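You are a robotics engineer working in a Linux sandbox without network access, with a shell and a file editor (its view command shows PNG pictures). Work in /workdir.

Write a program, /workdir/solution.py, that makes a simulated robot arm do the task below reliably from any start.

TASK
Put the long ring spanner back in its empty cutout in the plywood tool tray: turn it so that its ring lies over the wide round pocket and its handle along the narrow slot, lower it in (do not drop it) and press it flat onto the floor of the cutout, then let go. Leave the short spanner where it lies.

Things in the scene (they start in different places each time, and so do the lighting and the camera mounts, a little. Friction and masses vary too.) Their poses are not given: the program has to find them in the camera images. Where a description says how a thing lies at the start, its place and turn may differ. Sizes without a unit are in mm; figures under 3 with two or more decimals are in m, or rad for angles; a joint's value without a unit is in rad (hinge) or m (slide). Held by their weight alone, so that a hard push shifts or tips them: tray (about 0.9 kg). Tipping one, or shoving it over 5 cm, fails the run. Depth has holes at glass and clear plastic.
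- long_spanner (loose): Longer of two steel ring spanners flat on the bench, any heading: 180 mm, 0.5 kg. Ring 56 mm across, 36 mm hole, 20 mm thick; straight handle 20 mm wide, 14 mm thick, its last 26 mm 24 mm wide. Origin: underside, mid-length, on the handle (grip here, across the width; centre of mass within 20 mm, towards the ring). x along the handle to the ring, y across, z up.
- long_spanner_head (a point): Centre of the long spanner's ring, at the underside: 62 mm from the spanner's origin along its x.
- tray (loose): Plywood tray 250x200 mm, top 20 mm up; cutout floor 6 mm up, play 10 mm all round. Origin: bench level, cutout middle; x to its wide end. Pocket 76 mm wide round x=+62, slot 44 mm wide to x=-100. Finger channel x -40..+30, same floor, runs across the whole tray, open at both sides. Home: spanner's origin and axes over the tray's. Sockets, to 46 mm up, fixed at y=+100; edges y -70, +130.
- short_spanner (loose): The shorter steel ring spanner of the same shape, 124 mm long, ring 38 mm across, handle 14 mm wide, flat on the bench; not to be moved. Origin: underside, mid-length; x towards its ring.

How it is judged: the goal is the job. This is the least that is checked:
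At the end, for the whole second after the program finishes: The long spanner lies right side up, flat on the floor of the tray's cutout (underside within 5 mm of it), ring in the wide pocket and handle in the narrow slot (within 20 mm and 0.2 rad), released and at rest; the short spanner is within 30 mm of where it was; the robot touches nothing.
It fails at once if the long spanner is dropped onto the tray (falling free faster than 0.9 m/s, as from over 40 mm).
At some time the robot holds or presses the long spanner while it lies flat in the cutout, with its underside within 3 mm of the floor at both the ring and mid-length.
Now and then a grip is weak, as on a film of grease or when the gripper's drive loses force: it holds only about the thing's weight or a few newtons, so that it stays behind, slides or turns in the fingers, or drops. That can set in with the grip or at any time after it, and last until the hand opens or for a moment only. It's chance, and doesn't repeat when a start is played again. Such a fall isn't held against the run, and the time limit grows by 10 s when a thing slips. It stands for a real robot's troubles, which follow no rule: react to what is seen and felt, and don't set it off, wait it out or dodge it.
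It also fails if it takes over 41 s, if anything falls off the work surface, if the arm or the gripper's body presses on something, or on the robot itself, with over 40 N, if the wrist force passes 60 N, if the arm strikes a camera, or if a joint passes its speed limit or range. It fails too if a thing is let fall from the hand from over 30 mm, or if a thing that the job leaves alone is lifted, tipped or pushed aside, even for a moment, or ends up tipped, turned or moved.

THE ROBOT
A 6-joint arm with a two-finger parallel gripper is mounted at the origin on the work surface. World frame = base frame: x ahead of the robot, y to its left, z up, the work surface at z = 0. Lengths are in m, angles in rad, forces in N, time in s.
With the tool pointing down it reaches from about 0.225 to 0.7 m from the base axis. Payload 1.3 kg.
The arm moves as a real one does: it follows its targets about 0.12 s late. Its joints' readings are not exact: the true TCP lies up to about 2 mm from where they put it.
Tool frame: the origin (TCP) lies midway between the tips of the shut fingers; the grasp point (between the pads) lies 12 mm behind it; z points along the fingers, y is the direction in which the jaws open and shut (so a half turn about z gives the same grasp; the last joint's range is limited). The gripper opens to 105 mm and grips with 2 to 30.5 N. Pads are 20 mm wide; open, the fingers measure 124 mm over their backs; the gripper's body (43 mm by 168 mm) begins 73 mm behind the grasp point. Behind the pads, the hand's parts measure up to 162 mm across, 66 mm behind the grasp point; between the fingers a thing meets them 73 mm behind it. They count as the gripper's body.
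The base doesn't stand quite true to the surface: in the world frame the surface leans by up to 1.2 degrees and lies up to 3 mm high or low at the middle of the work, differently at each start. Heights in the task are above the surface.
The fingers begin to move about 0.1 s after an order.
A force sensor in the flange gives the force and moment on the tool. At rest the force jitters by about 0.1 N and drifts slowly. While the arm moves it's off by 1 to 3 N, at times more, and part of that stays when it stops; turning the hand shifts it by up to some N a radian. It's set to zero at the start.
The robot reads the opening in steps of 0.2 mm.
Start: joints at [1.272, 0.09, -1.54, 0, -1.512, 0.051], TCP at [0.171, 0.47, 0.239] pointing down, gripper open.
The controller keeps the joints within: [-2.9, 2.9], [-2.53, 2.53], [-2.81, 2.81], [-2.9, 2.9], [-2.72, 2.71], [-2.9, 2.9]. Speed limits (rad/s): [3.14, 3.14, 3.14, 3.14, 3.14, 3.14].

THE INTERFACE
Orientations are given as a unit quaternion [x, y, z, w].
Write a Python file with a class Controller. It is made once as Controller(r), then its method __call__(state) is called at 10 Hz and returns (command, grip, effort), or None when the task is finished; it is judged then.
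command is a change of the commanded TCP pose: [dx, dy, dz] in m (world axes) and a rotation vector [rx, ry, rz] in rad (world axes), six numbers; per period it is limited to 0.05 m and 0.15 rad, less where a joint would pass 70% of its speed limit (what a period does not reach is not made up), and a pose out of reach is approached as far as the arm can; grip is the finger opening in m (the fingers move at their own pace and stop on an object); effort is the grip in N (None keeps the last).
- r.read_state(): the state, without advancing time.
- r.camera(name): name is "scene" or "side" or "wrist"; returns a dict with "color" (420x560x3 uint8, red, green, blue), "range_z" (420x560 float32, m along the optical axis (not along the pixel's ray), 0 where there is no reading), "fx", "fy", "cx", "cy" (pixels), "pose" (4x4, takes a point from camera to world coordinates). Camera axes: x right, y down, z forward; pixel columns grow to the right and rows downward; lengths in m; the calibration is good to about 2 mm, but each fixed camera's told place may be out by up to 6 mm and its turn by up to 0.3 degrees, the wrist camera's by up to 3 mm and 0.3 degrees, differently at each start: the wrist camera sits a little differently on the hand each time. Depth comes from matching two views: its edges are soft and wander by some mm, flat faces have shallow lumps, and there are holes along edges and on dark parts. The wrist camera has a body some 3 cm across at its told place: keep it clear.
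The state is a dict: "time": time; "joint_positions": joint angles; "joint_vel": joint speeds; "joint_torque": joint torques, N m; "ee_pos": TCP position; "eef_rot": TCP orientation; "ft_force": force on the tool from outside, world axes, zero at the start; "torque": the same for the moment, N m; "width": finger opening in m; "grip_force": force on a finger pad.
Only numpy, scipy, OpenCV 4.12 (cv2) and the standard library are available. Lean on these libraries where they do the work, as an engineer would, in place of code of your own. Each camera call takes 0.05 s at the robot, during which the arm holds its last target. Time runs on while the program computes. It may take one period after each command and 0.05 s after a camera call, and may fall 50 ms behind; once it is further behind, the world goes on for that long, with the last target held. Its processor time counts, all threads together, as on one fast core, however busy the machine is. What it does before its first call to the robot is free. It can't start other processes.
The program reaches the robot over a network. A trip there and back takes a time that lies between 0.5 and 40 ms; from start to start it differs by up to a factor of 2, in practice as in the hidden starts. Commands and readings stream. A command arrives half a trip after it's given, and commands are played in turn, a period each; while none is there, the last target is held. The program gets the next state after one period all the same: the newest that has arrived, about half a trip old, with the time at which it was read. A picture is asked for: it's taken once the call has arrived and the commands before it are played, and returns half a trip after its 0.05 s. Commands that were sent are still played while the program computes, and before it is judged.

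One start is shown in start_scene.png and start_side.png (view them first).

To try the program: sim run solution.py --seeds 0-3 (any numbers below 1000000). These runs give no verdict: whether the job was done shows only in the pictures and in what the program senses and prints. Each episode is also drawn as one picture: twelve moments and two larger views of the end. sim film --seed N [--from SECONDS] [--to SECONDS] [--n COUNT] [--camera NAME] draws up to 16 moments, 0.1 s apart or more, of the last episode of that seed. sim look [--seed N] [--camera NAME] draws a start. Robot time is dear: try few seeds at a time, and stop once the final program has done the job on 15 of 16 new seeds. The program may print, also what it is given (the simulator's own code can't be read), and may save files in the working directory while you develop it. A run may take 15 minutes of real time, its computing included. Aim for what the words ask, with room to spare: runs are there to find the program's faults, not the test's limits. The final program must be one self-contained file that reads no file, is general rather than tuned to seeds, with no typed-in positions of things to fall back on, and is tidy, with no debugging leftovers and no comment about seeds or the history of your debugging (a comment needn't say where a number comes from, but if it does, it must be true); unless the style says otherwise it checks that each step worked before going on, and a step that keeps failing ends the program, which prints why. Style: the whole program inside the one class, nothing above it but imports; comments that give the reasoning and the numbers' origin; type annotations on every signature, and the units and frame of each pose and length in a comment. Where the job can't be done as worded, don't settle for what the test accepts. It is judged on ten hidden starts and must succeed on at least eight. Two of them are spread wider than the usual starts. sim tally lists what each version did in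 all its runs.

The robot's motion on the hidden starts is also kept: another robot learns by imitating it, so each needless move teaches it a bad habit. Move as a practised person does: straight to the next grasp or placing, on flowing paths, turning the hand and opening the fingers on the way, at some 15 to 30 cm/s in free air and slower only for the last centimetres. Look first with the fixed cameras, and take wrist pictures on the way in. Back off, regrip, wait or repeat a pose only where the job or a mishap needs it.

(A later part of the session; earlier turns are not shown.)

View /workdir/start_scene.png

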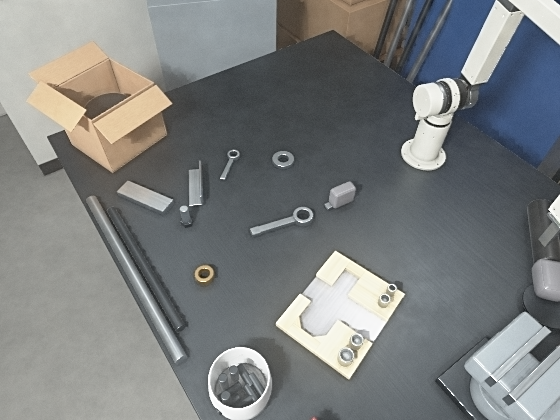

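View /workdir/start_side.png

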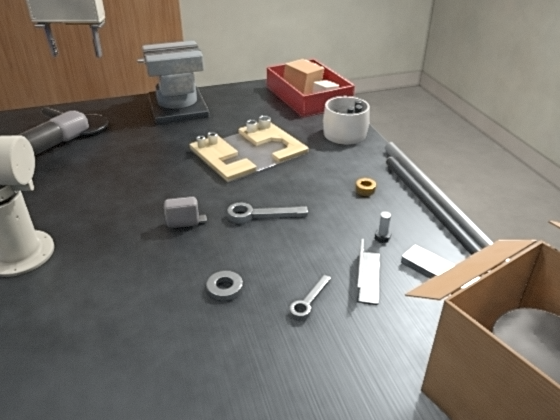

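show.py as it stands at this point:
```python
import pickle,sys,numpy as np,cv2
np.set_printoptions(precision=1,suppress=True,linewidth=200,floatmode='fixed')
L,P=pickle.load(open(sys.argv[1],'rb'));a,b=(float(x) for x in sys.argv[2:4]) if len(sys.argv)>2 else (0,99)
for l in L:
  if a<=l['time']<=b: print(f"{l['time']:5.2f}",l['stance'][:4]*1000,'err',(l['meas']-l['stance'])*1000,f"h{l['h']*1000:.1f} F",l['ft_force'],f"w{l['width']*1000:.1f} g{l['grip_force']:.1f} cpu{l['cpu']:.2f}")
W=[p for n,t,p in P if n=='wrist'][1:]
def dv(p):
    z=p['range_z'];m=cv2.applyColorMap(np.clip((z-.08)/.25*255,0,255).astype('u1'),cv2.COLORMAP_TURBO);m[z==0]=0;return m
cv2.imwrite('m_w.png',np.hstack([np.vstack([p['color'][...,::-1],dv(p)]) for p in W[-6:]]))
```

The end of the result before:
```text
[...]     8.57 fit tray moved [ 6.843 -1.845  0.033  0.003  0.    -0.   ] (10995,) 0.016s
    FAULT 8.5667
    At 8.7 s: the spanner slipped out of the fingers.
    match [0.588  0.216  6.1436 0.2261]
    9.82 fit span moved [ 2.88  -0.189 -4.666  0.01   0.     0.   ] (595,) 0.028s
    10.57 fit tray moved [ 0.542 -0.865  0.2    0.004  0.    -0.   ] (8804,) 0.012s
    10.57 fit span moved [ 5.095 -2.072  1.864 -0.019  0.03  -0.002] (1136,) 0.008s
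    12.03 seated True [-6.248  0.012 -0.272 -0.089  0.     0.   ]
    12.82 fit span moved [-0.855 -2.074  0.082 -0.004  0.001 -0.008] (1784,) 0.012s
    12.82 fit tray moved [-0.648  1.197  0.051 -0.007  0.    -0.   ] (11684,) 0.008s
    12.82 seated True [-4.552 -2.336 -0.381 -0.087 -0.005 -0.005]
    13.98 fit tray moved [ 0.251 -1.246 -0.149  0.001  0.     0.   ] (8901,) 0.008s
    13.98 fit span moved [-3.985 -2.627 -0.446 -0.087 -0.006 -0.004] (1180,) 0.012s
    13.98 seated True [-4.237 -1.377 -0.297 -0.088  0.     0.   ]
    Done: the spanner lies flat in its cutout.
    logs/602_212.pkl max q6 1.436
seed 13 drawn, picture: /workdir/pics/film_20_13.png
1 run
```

```bash
cd /workdir; python3 show.py logs/508_141.pkl 9.5 15.4 | cut -c1-150;  python3 show.py logs/545_214.pkl 8 12.5| cut -c1-150
```

View /workdir/pics/film_19_12.png

View /workdir/m_w.png

```text
 9.57 [ 453.0 -405.0    1.1  882.9] err [ 0.3  0.3  3.3 -0.5  1.8 -2.4] h6.3 F [ 0.0  0.6 -0.6] w40.0 g0.0 cpu0.00
 9.68 [ 453.0 -405.0    1.1  882.9] err [ 0.2  0.4  1.8 -0.5  2.0 -2.1] h4.7 F [ 0.0  0.8 -0.2] w40.0 g0.0 cpu0.00
 9.78 [ 453.0 -405.0    1.1  882.9] err [ 0.2  0.4  1.5 -0.5  1.9 -2.1] h4.5 F [-0.1  0.6  0.2] w26.0 g0.0 cpu0.00
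 9.88 [ 453.0 -405.0    3.0  882.9] err [ 0.4  0.2 -0.3 -0.4  1.2 -2.8] h4.5 F [-0.1  1.1  1.4] w19.8 g30.0 cpu0.01
 9.97 [ 453.0 -405.0    9.6  882.9] err [ 0.4  0.2 -6.9 -0.4  1.2 -2.8] h4.5 F [-0.1  0.8  1.4] w19.8 g30.0 cpu0.00
10.07 [ 453.0 -405.0   20.8  882.9] err [ -0.3   0.8 -18.1  -0.4   3.5  -0.1] h4.5 F [ 0.6 -0.5 -0.2] w19.8 g30.0 cpu0.00
10.18 [ 453.0 -405.0   34.0  882.9] err [ -3.1   3.1 -29.7  -0.4  10.6   8.5] h6.1 F [-0.2  0.6 -6.7] w19.8 g30.0 cpu0.00
10.28 [ 453.1 -403.5   45.3  880.1] err [ -4.8   2.9 -32.5   2.4  13.7  12.2] h14.5 F [-1.1  0.7 -6.1] w19.8 g30.0 cpu0.00
10.38 [ 453.6 -397.2   51.9  868.3] err [ -3.9  -4.5 -24.1  14.2  10.0   7.8] h29.6 F [ 1.9 -0.1 -6.3] w19.8 g30.0 cpu0.00
10.47 [ 454.5 -383.4   54.0  842.6] err [ -2.8 -19.1 -11.1  34.9   3.9   1.0] h44.7 F [ 0.6 -1.4 -5.5] w19.8 g30.0 cpu0.00
10.57 [ 456.0 -362.0   54.2  802.8] err [ -1.4 -36.3  -0.7  61.0  -1.5  -5.4] h55.3 F [ 0.9 -1.3 -5.4] w19.8 g30.0 cpu0.00
10.68 [ 457.9 -335.8   54.4  754.0] err [ -1.8 -49.4   3.2  85.0  -1.8  -5.5] h59.3 F [-1.3 -0.9 -6.4] w19.8 g30.0 cpu0.00
10.78 [ 459.8 -308.1   54.7  702.5] err [ -2.8 -56.4   2.9  99.3  -0.7  -3.4] h59.1 F [-1.2 -0.6 -4.5] w19.8 g30.0 cpu0.00
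10.88 [ 461.7 -280.5   54.9  650.9] err [ -3.1 -58.6   2.6 105.2  -0.4  -2.2] h58.8 F [-2.0  0.5 -7.0] w19.8 g30.0 cpu0.00
10.97 [ 463.7 -252.8   55.2  599.4] err [ -2.8 -58.8   2.9 107.0  -0.4  -2.9] h59.1 F [ 0.9  3.0 -5.0] w19.6 g30.0 cpu0.00
11.07 [ 465.6 -225.1   55.5  547.9] err [ -3.1 -58.5   2.6 107.7  -0.1  -1.9] h58.8 F [-1.3  0.3 -6.4] w19.6 g30.0 cpu0.00
11.18 [ 467.6 -197.4   55.7  496.3] err [ -2.8 -58.5   2.8 107.8  -0.5  -2.7] h59.0 F [ 0.3  0.6 -5.3] w19.6 g30.0 cpu0.00
11.28 [ 469.5 -169.8   56.0  444.8] err [ -2.6 -58.5   2.9 107.8  -0.6  -3.3] h59.1 F [ 0.4  0.8 -5.9] w19.6 g30.0 cpu0.00
11.38 [ 471.4 -142.1   56.2  393.2] err [ -2.6 -58.4   3.0 107.8  -0.7  -3.5] h59.2 F [ 0.2  0.7 -5.0] w19.6 g30.0 cpu0.00
11.47 [ 473.4 -114.4   56.5  341.7] err [ -2.5 -58.4   3.0 107.8  -0.8  -3.8] h59.2 F [ 0.4  1.7 -6.9] w19.6 g30.0 cpu0.00
11.57 [475.3 -86.7  56.8 290.1] err [ -2.4 -58.3   3.1 107.8  -0.8  -4.1] h59.3 F [ 0.7  1.4 -5.0] w19.6 g30.0 cpu0.00
11.68 [477.2 -59.1  57.0 238.6] err [ -2.4 -58.2   3.1 107.9  -0.8  -4.3] h59.3 F [-0.2  1.5 -6.4] w19.6 g30.0 cpu0.00
11.78 [479.2 -31.4  57.3 187.1] err [ -2.3 -58.2   3.2 107.9  -0.8  -4.6] h59.4 F [ 1.4  2.7 -5.2] w19.6 g30.0 cpu0.00
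11.88 [481.1  -3.7  57.6 135.5] err [ -2.3 -58.1   3.2 107.9  -0.8  -4.8] h59.4 F [ 0.8  0.7 -4.8] w19.6 g30.0 cpu0.00
11.97 [483.1  24.0  57.8  84.0] err [ -2.2 -58.1   3.2 107.9  -0.8  -5.0] h59.4 F [ 2.2  0.6 -6.0] w19.6 g30.0 cpu0.00
12.07 [485.0  51.6  58.1  32.4] err [ -2.9 -58.0   3.0 107.9  -0.8  -4.7] h59.2 F [ 2.2  3.3 -7.1] w19.6 g30.0 cpu0.00
12.18 [486.9  79.3  58.3 -19.1] err [ -4.1 -58.1   3.4 107.9  -0.6  -5.8] h59.5 F [ 2.3  1.3 -4.9] w19.6 g30.0 cpu0.00
12.28 [488.8 105.5  58.6 -67.9] err [ -3.4 -56.6   4.3 105.2  -0.2  -8.8] h60.5 F [ 1.8 -0.9 -5.6] w19.6 g30.0 cpu0.00
12.38 [ 490.3  126.8   58.8 -107.7] err [ -2.9 -50.4   4.6  94.2   0.2  -9.1] h60.7 F [ 1.2  2.8 -5.1] w19.6 g30.0 cpu0.00
12.47 [ 491.2  139.8   57.9 -132.6] err [ -2.1 -37.4   5.7  72.2   3.9   9.0] h60.8 F [ 0.3  2.7 -6.2] w19.6 g30.0 cpu0.04
12.62 [ 491.7  143.7   54.5 -142.3] err [ -1.2 -15.6   9.3  36.7  13.1  54.7] h60.6 F [ 1.5  1.5 -5.7] w19.6 g30.0 cpu0.00
12.72 [ 491.8  142.8   48.2 -142.9] err [ 1.3 -4.3 14.8 15.3 18.4 81.3] h59.7 F [ 3.6  2.4 -5.3] w19.6 g30.0 cpu0.00
12.82 [ 491.8  141.9   40.0 -142.1] err [ 2.4  2.0 18.7  3.4 13.9 60.9] h55.4 F [ 2.4  2.5 -5.2] w19.6 g30.0 cpu0.00
12.93 [ 491.8  141.9   31.8 -142.1] err [ 1.3  2.2 20.3  0.5  5.8 23.1] h48.8 F [ 2.5  1.1 -4.9] w19.6 g30.0 cpu0.00
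13.03 [ 491.8  141.9   25.4 -142.1] err [ 0.6  1.5 18.9  0.1  2.1  2.7] h41.1 F [ 2.3  1.9 -6.6] w19.6 g30.0 cpu0.00
13.12 [ 491.8  141.9   21.9 -142.1] err [ 2.0  1.5 17.1 -0.3  3.0 -8.6] h35.8 F [ 2.2  2.1 -5.4] w19.6 g30.0 cpu0.00
13.22 [ 491.8  141.9   19.4 -142.1] err [ 2.2  1.4 12.7 -0.5  2.6 -9.3] h28.9 F [ 2.4  2.0 -5.7] w19.6 g30.0 cpu0.00
13.32 [ 491.8  141.9   17.9 -142.1] err [ 1.2  0.9  8.1 -0.5  1.0 -5.7] h22.7 F [ 2.3  1.3 -6.4] w19.6 g30.0 cpu0.00
13.43 [ 491.8  141.9   16.4 -142.1] err [ 0.7  0.7  5.8 -0.4  0.3 -4.2] h19.0 F [ 1.9  1.4 -5.9] w19.6 g30.0 cpu0.00
13.53 [ 491.8  141.9   14.9 -142.1] err [ 0.6  0.7  5.2 -0.3  0.1 -3.7] h16.8 F [ 2.3  1.9 -5.3] w19.6 g30.0 cpu0.00
13.62 [ 491.8  141.9   13.4 -142.1] err [ 0.6  0.7  5.0 -0.3 -0.0 -3.6] h15.1 F [ 1.9  1.8 -5.4] w19.6 g30.0 cpu0.00
13.72 [ 491.8  141.9   11.9 -142.1] err [ 0.5  0.6  4.8 -0.3 -0.2 -3.3] h13.4 F [ 2.0  1.6 -5.5] w19.6 g30.0 cpu0.00
13.82 [ 491.8  141.9   11.4 -142.1] err [ 0.9  0.7  4.3 -0.0 -0.2 -4.2] h12.4 F [ 1.3  0.9 -0.6] w19.6 g30.0 cpu0.00
13.93 [ 491.8  141.9   10.9 -142.1] err [ 1.7  1.0  4.7  0.1  0.5 -6.7] h12.4 F [0.6 1.0 3.7] w19.6 g30.0 cpu0.00
14.03 [ 491.8  141.9   10.9 -142.1] err [ 2.1  1.1  4.7  0.2  0.9 -8.0] h12.4 F [0.1 0.7 6.7] w19.6 g30.0 cpu0.00
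14.12 [ 491.8  141.9   14.6 -142.1] err [ 2.4  1.2  1.0  0.2  1.1 -8.8] h12.4 F [-0.0  0.6  8.0] w19.6 g30.0 cpu0.04
14.28 [ 491.8  141.9   14.6 -142.1] err [ 2.4  1.2  1.0  0.2  1.2 -8.9] h12.4 F [-0.0  0.6  8.1] w19.6 g30.0 cpu0.00
14.38 [ 491.8  141.9   14.6 -142.1] err [ 2.3  1.2  1.0  0.2  0.9 -8.4] h12.4 F [3.8 2.4 3.1] w19.6 g30.0 cpu0.00
14.48 [ 491.8  141.9   17.2 -142.1] err [ 1.2  0.7 -1.9  0.1 -0.7 -4.5] h12.1 F [ 2.5  1.5 -0.2] w33.3 g0.0 cpu0.00
14.58 [ 491.8  141.9   26.3 -142.1] err [  0.4   0.4 -11.1   0.1  -1.7  -1.9] h11.8 F [ 2.2  1.2 -0.5] w39.3 g0.0 cpu0.00
14.68 [ 491.8  141.9   42.7 -142.1] err [ -1.1  -0.1 -26.2  -0.3  -3.1   2.5] h13.2 F [ 2.4  2.2 -0.7] w39.8 g0.0 cpu0.00
14.78 [ 491.8  141.9   64.0 -142.1] err [ -2.7  -0.6 -39.9  -0.1  -4.0   5.8] h20.8 F [ 1.2  2.2 -2.8] w40.0 g0.0 cpu0.00
14.88 [ 491.8  141.9   85.2 -142.1] err [ -1.8  -0.3 -44.7  -0.1  -3.2   3.7] h37.3 F [ 2.8  1.7 -0.5] w40.0 g0.0 cpu0.00
14.98 [ 491.8  141.9  101.7 -142.1] err [ -1.1   0.0 -40.4  -0.2  -2.6   1.7] h58.0 F [ 2.6  1.4 -0.7] w40.0 g0.0 cpu0.00
15.08 [ 491.8  141.9  110.7 -142.1] err [ -0.4   0.2 -28.4  -0.3  -1.8  -0.5] h79.1 F [2.6 0.6 1.4] w40.0 g0.0 cpu0.00
15.18 [ 491.8  141.9  113.3 -142.1] err [  0.1   0.4 -13.9  -0.3  -1.1  -2.4] h96.1 F [2.1 2.2 0.6] w40.0 g0.0 cpu0.00
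15.28 [ 491.8  141.9  113.3 -142.1] err [ 0.3  0.5 -3.6 -0.2 -0.6 -3.2] h106.4 F [ 2.1  1.9 -0.3] w40.0 g0.0 cpu0.04
 8.05 [537.5  33.9  55.1  -2.1] err [ -2.7 -60.4   3.0  40.0   0.7  -2.5] h57.7 F [-1.3  1.5 -6.9] w19.6 g30.0 cpu0.00
 8.15 [539.2  61.5  54.8 -21.0] err [ -3.7 -60.5   3.3  40.1   0.8  -3.1] h58.0 F [-1.7  1.3 -6.6] w19.6 g30.0 cpu0.00
 8.25 [540.9  89.2  54.5 -40.0] err [ -4.0 -60.5   4.1  40.2   1.2  -5.3] h58.8 F [ 3.0  1.5 -5.8] w19.6 g30.0 cpu0.00
 8.35 [542.0 105.8  54.5 -51.4] err [ -1.8 -49.4   6.0  32.8   1.6  -9.5] h60.9 F [1.0 1.5 0.3] w10.7 g0.0 cpu0.00
 8.45 [542.5 114.1  54.5 -57.0] err [  0.7 -30.7   7.7  21.8   3.2 -13.6] h62.9 F [0.9 3.5 0.2] w1.3 g0.0 cpu0.00
 8.55 [542.5 114.1  54.5 -57.0] err [  1.7 -11.7   7.8  10.5   3.7 -13.8] h63.1 F [-0.2  2.6  0.1] w13.5 g0.0 cpu0.00
 8.65 [542.5 114.1  56.0 -57.0] err [  2.1  -1.7   5.8   4.0   3.5 -12.8] h62.7 F [0.5 1.9 0.1] w33.8 g0.0 cpu0.00
 8.75 [542.5 114.1  61.0 -57.0] err [ 1.3  0.1 -1.5  1.1  2.0 -8.3] h60.5 F [ 0.8  2.5 -0.1] w39.3 g0.0 cpu0.00
 8.85 [542.5 114.1  70.0 -57.0] err [  0.4  -0.2 -11.4  -0.2   0.7  -3.7] h59.6 F [ 0.3  1.7 -0.3] w39.8 g0.0 cpu0.00
 8.95 [542.5 114.1  81.8 -57.0] err [ -0.4  -0.5 -21.5  -0.5  -0.7   1.4] h61.3 F [ 0.2  1.0 -0.1] w40.0 g0.0 cpu0.00
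 9.05 [542.5 114.1  93.5 -57.0] err [ -1.3  -0.7 -27.6  -0.7  -2.1   6.2] h66.9 F [1.3 2.3 0.1] w40.0 g0.0 cpu0.00
 9.15 [542.5 114.1 102.6 -57.0] err [ -0.6  -0.6 -24.8  -1.0  -1.7   4.1] h78.8 F [ 0.9  1.0 -1.9] w40.0 g0.0 cpu0.00
 9.25 [542.5 114.1 107.6 -57.0] err [  0.2  -0.4 -16.8  -1.4  -0.9   0.6] h91.8 F [ 0.4  1.4 -0.2] w40.0 g0.0 cpu0.00
 9.35 [542.5 114.1 109.0 -57.0] err [ 0.6 -0.3 -7.9 -1.6 -0.4 -1.6] h102.1 F [ 0.1  1.9 -0.2] w40.0 g0.0 cpu0.00
 9.45 [542.2 113.2 109.0 -58.3] err [ 0.9  0.7 -2.0  0.3 -0.0  0.2] h108.0 F [ 0.4  1.6 -0.1] w40.0 g0.0 cpu0.49
 9.97 [540.9 109.4 109.0 -63.4] err [ 1.5  4.6  0.2  6.3  1.2 11.5] h110.2 F [ 0.2  1.7 -0.3] w40.0 g0.0 cpu0.00
10.07 [538.4 102.0 109.1 -73.4] err [ 4.8 12.2  1.7 16.4  5.2 25.4] h111.8 F [0.8 1.7 0.4] w40.0 g0.0 cpu0.00
10.18 [535.3  93.0 109.1 -85.7] err [ 7.3 19.0  2.4 26.4  8.0 36.9] h112.5 F [ 0.6  2.4 -0.0] w40.0 g0.0 cpu0.00
10.28 [532.8  85.6 109.2 -95.7] err [ 6.8 19.3  1.4 26.9  7.4 40.8] h111.5 F [ 1.3  1.7 -0.9] w40.0 g0.0 cpu0.00
10.38 [532.5  81.0 106.8 -96.5] err [ 3.8 15.1  3.6 16.0  3.9 19.2] h110.7 F [-0.4  2.1  0.0] w40.0 g0.0 cpu0.03
10.53 [534.6  78.1  98.1 -86.4] err [ -1.7   8.6  12.3  -6.8  -2.9 -29.8] h110.8 F [-0.0  2.0  0.7] w40.0 g0.0 cpu0.00
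10.63 [537.1  76.1  82.4 -75.0] err [ -3.8   6.3  26.7 -18.5  -7.7 -60.5] h109.5 F [0.4 1.6 1.2] w40.0 g0.0 cpu0.00
10.73 [538.1  75.4  62.2 -70.7] err [ -3.9   3.5  39.4 -15.9  -6.2 -52.0] h101.9 F [-0.6  0.6  1.0] w40.0 g0.0 cpu0.00
10.83 [538.1  75.4  41.9 -70.7] err [ -1.5   1.0  45.3  -7.4  -3.1 -24.8] h87.4 F [2.2 2.2 0.9] w40.0 g0.0 cpu0.00
10.93 [538.1  75.4  26.2 -70.7] err [ 0.0 -0.1 41.9 -2.5 -1.2 -9.2] h68.3 F [-0.4  2.3 -0.9] w40.0 g0.0 cpu0.00
11.03 [538.1  75.4  16.6 -70.7] err [ 2.2 -0.0 33.6 -0.9  0.0 -8.6] h50.3 F [1.0 1.7 0.6] w40.0 g0.0 cpu0.00
11.13 [538.1  75.4  11.1 -70.7] err [ 1.8  0.0 22.5 -0.4  0.1 -6.6] h33.8 F [1.5 1.5 0.6] w40.0 g0.0 cpu0.00
11.23 [538.1  75.4   7.1 -70.7] err [ 1.1  0.0 14.5 -0.1  0.0 -4.4] h21.8 F [0.5 1.7 0.4] w40.0 g0.0 cpu0.00
11.33 [538.1  75.4   4.1 -70.7] err [ 0.8 -0.0 10.1  0.0 -0.0 -3.1] h14.4 F [-0.1  2.3 -0.1] w40.0 g0.0 cpu0.00
11.43 [538.1  75.4   3.1 -70.7] err [ 0.7  0.0  6.3  0.1 -0.0 -2.6] h9.5 F [0.5 1.7 1.0] w40.0 g0.0 cpu0.00
11.53 [538.1  75.4   3.1 -70.7] err [ 0.5 -0.0  2.8  0.2 -0.0 -1.9] h6.1 F [0.8 1.8 0.8] w40.0 g0.0 cpu0.00
11.63 [538.1  75.4   3.1 -70.7] err [ 0.2 -0.0  1.0  0.2 -0.1 -1.2] h4.3 F [0.4 2.0 0.5] w40.0 g0.0 cpu0.00
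11.73 [538.1  75.4   3.1 -70.7] err [ 0.2 -0.0  0.6  0.2 -0.1 -1.2] h3.9 F [0.2 2.1 0.5] w27.5 g0.0 cpu0.00
11.83 [538.1  75.4   5.0 -70.7] err [ 0.3  0.1 -1.3 -0.2  0.4 -1.3] h3.9 F [0.4 1.5 0.9] w19.6 g30.0 cpu0.02
11.93 [538.1  75.4  11.5 -70.7] err [ 0.3  0.1 -7.8 -0.2  0.4 -1.3] h3.9 F [0.5 1.4 0.7] w19.6 g30.0 cpu0.00
12.03 [538.1  75.4  22.6 -70.7] err [ -0.3  -0.0 -18.9  -0.2   0.0   0.9] h3.9 F [ 1.4  1.8 -0.2] w19.6 g30.0 cpu0.00
12.13 [538.1  75.4  35.6 -70.7] err [ -3.8  -0.7 -30.4  -0.3  -2.1  11.6] h5.5 F [ 1.0  2.1 -6.1] w19.6 g30.0 cpu0.00
12.23 [538.2  76.9  46.7 -71.3] err [ -6.1  -2.7 -33.0   0.0  -3.1  15.9] h13.9 F [-1.3  1.3 -7.2] w19.6 g30.0 cpu0.00
12.33 [538.9  83.2  53.2 -73.8] err [ -5.1  -8.8 -25.1   2.2  -2.4  11.1] h28.3 F [ 0.2  1.2 -6.0] w19.6 g30.0 cpu0.00
12.43 [540.3  97.1  54.9 -79.4] err [ -3.3 -21.5 -12.3   6.5  -1.0   3.1] h42.8 F [-0.2  1.2 -5.7] w19.6 g30.0 cpu0.00
```

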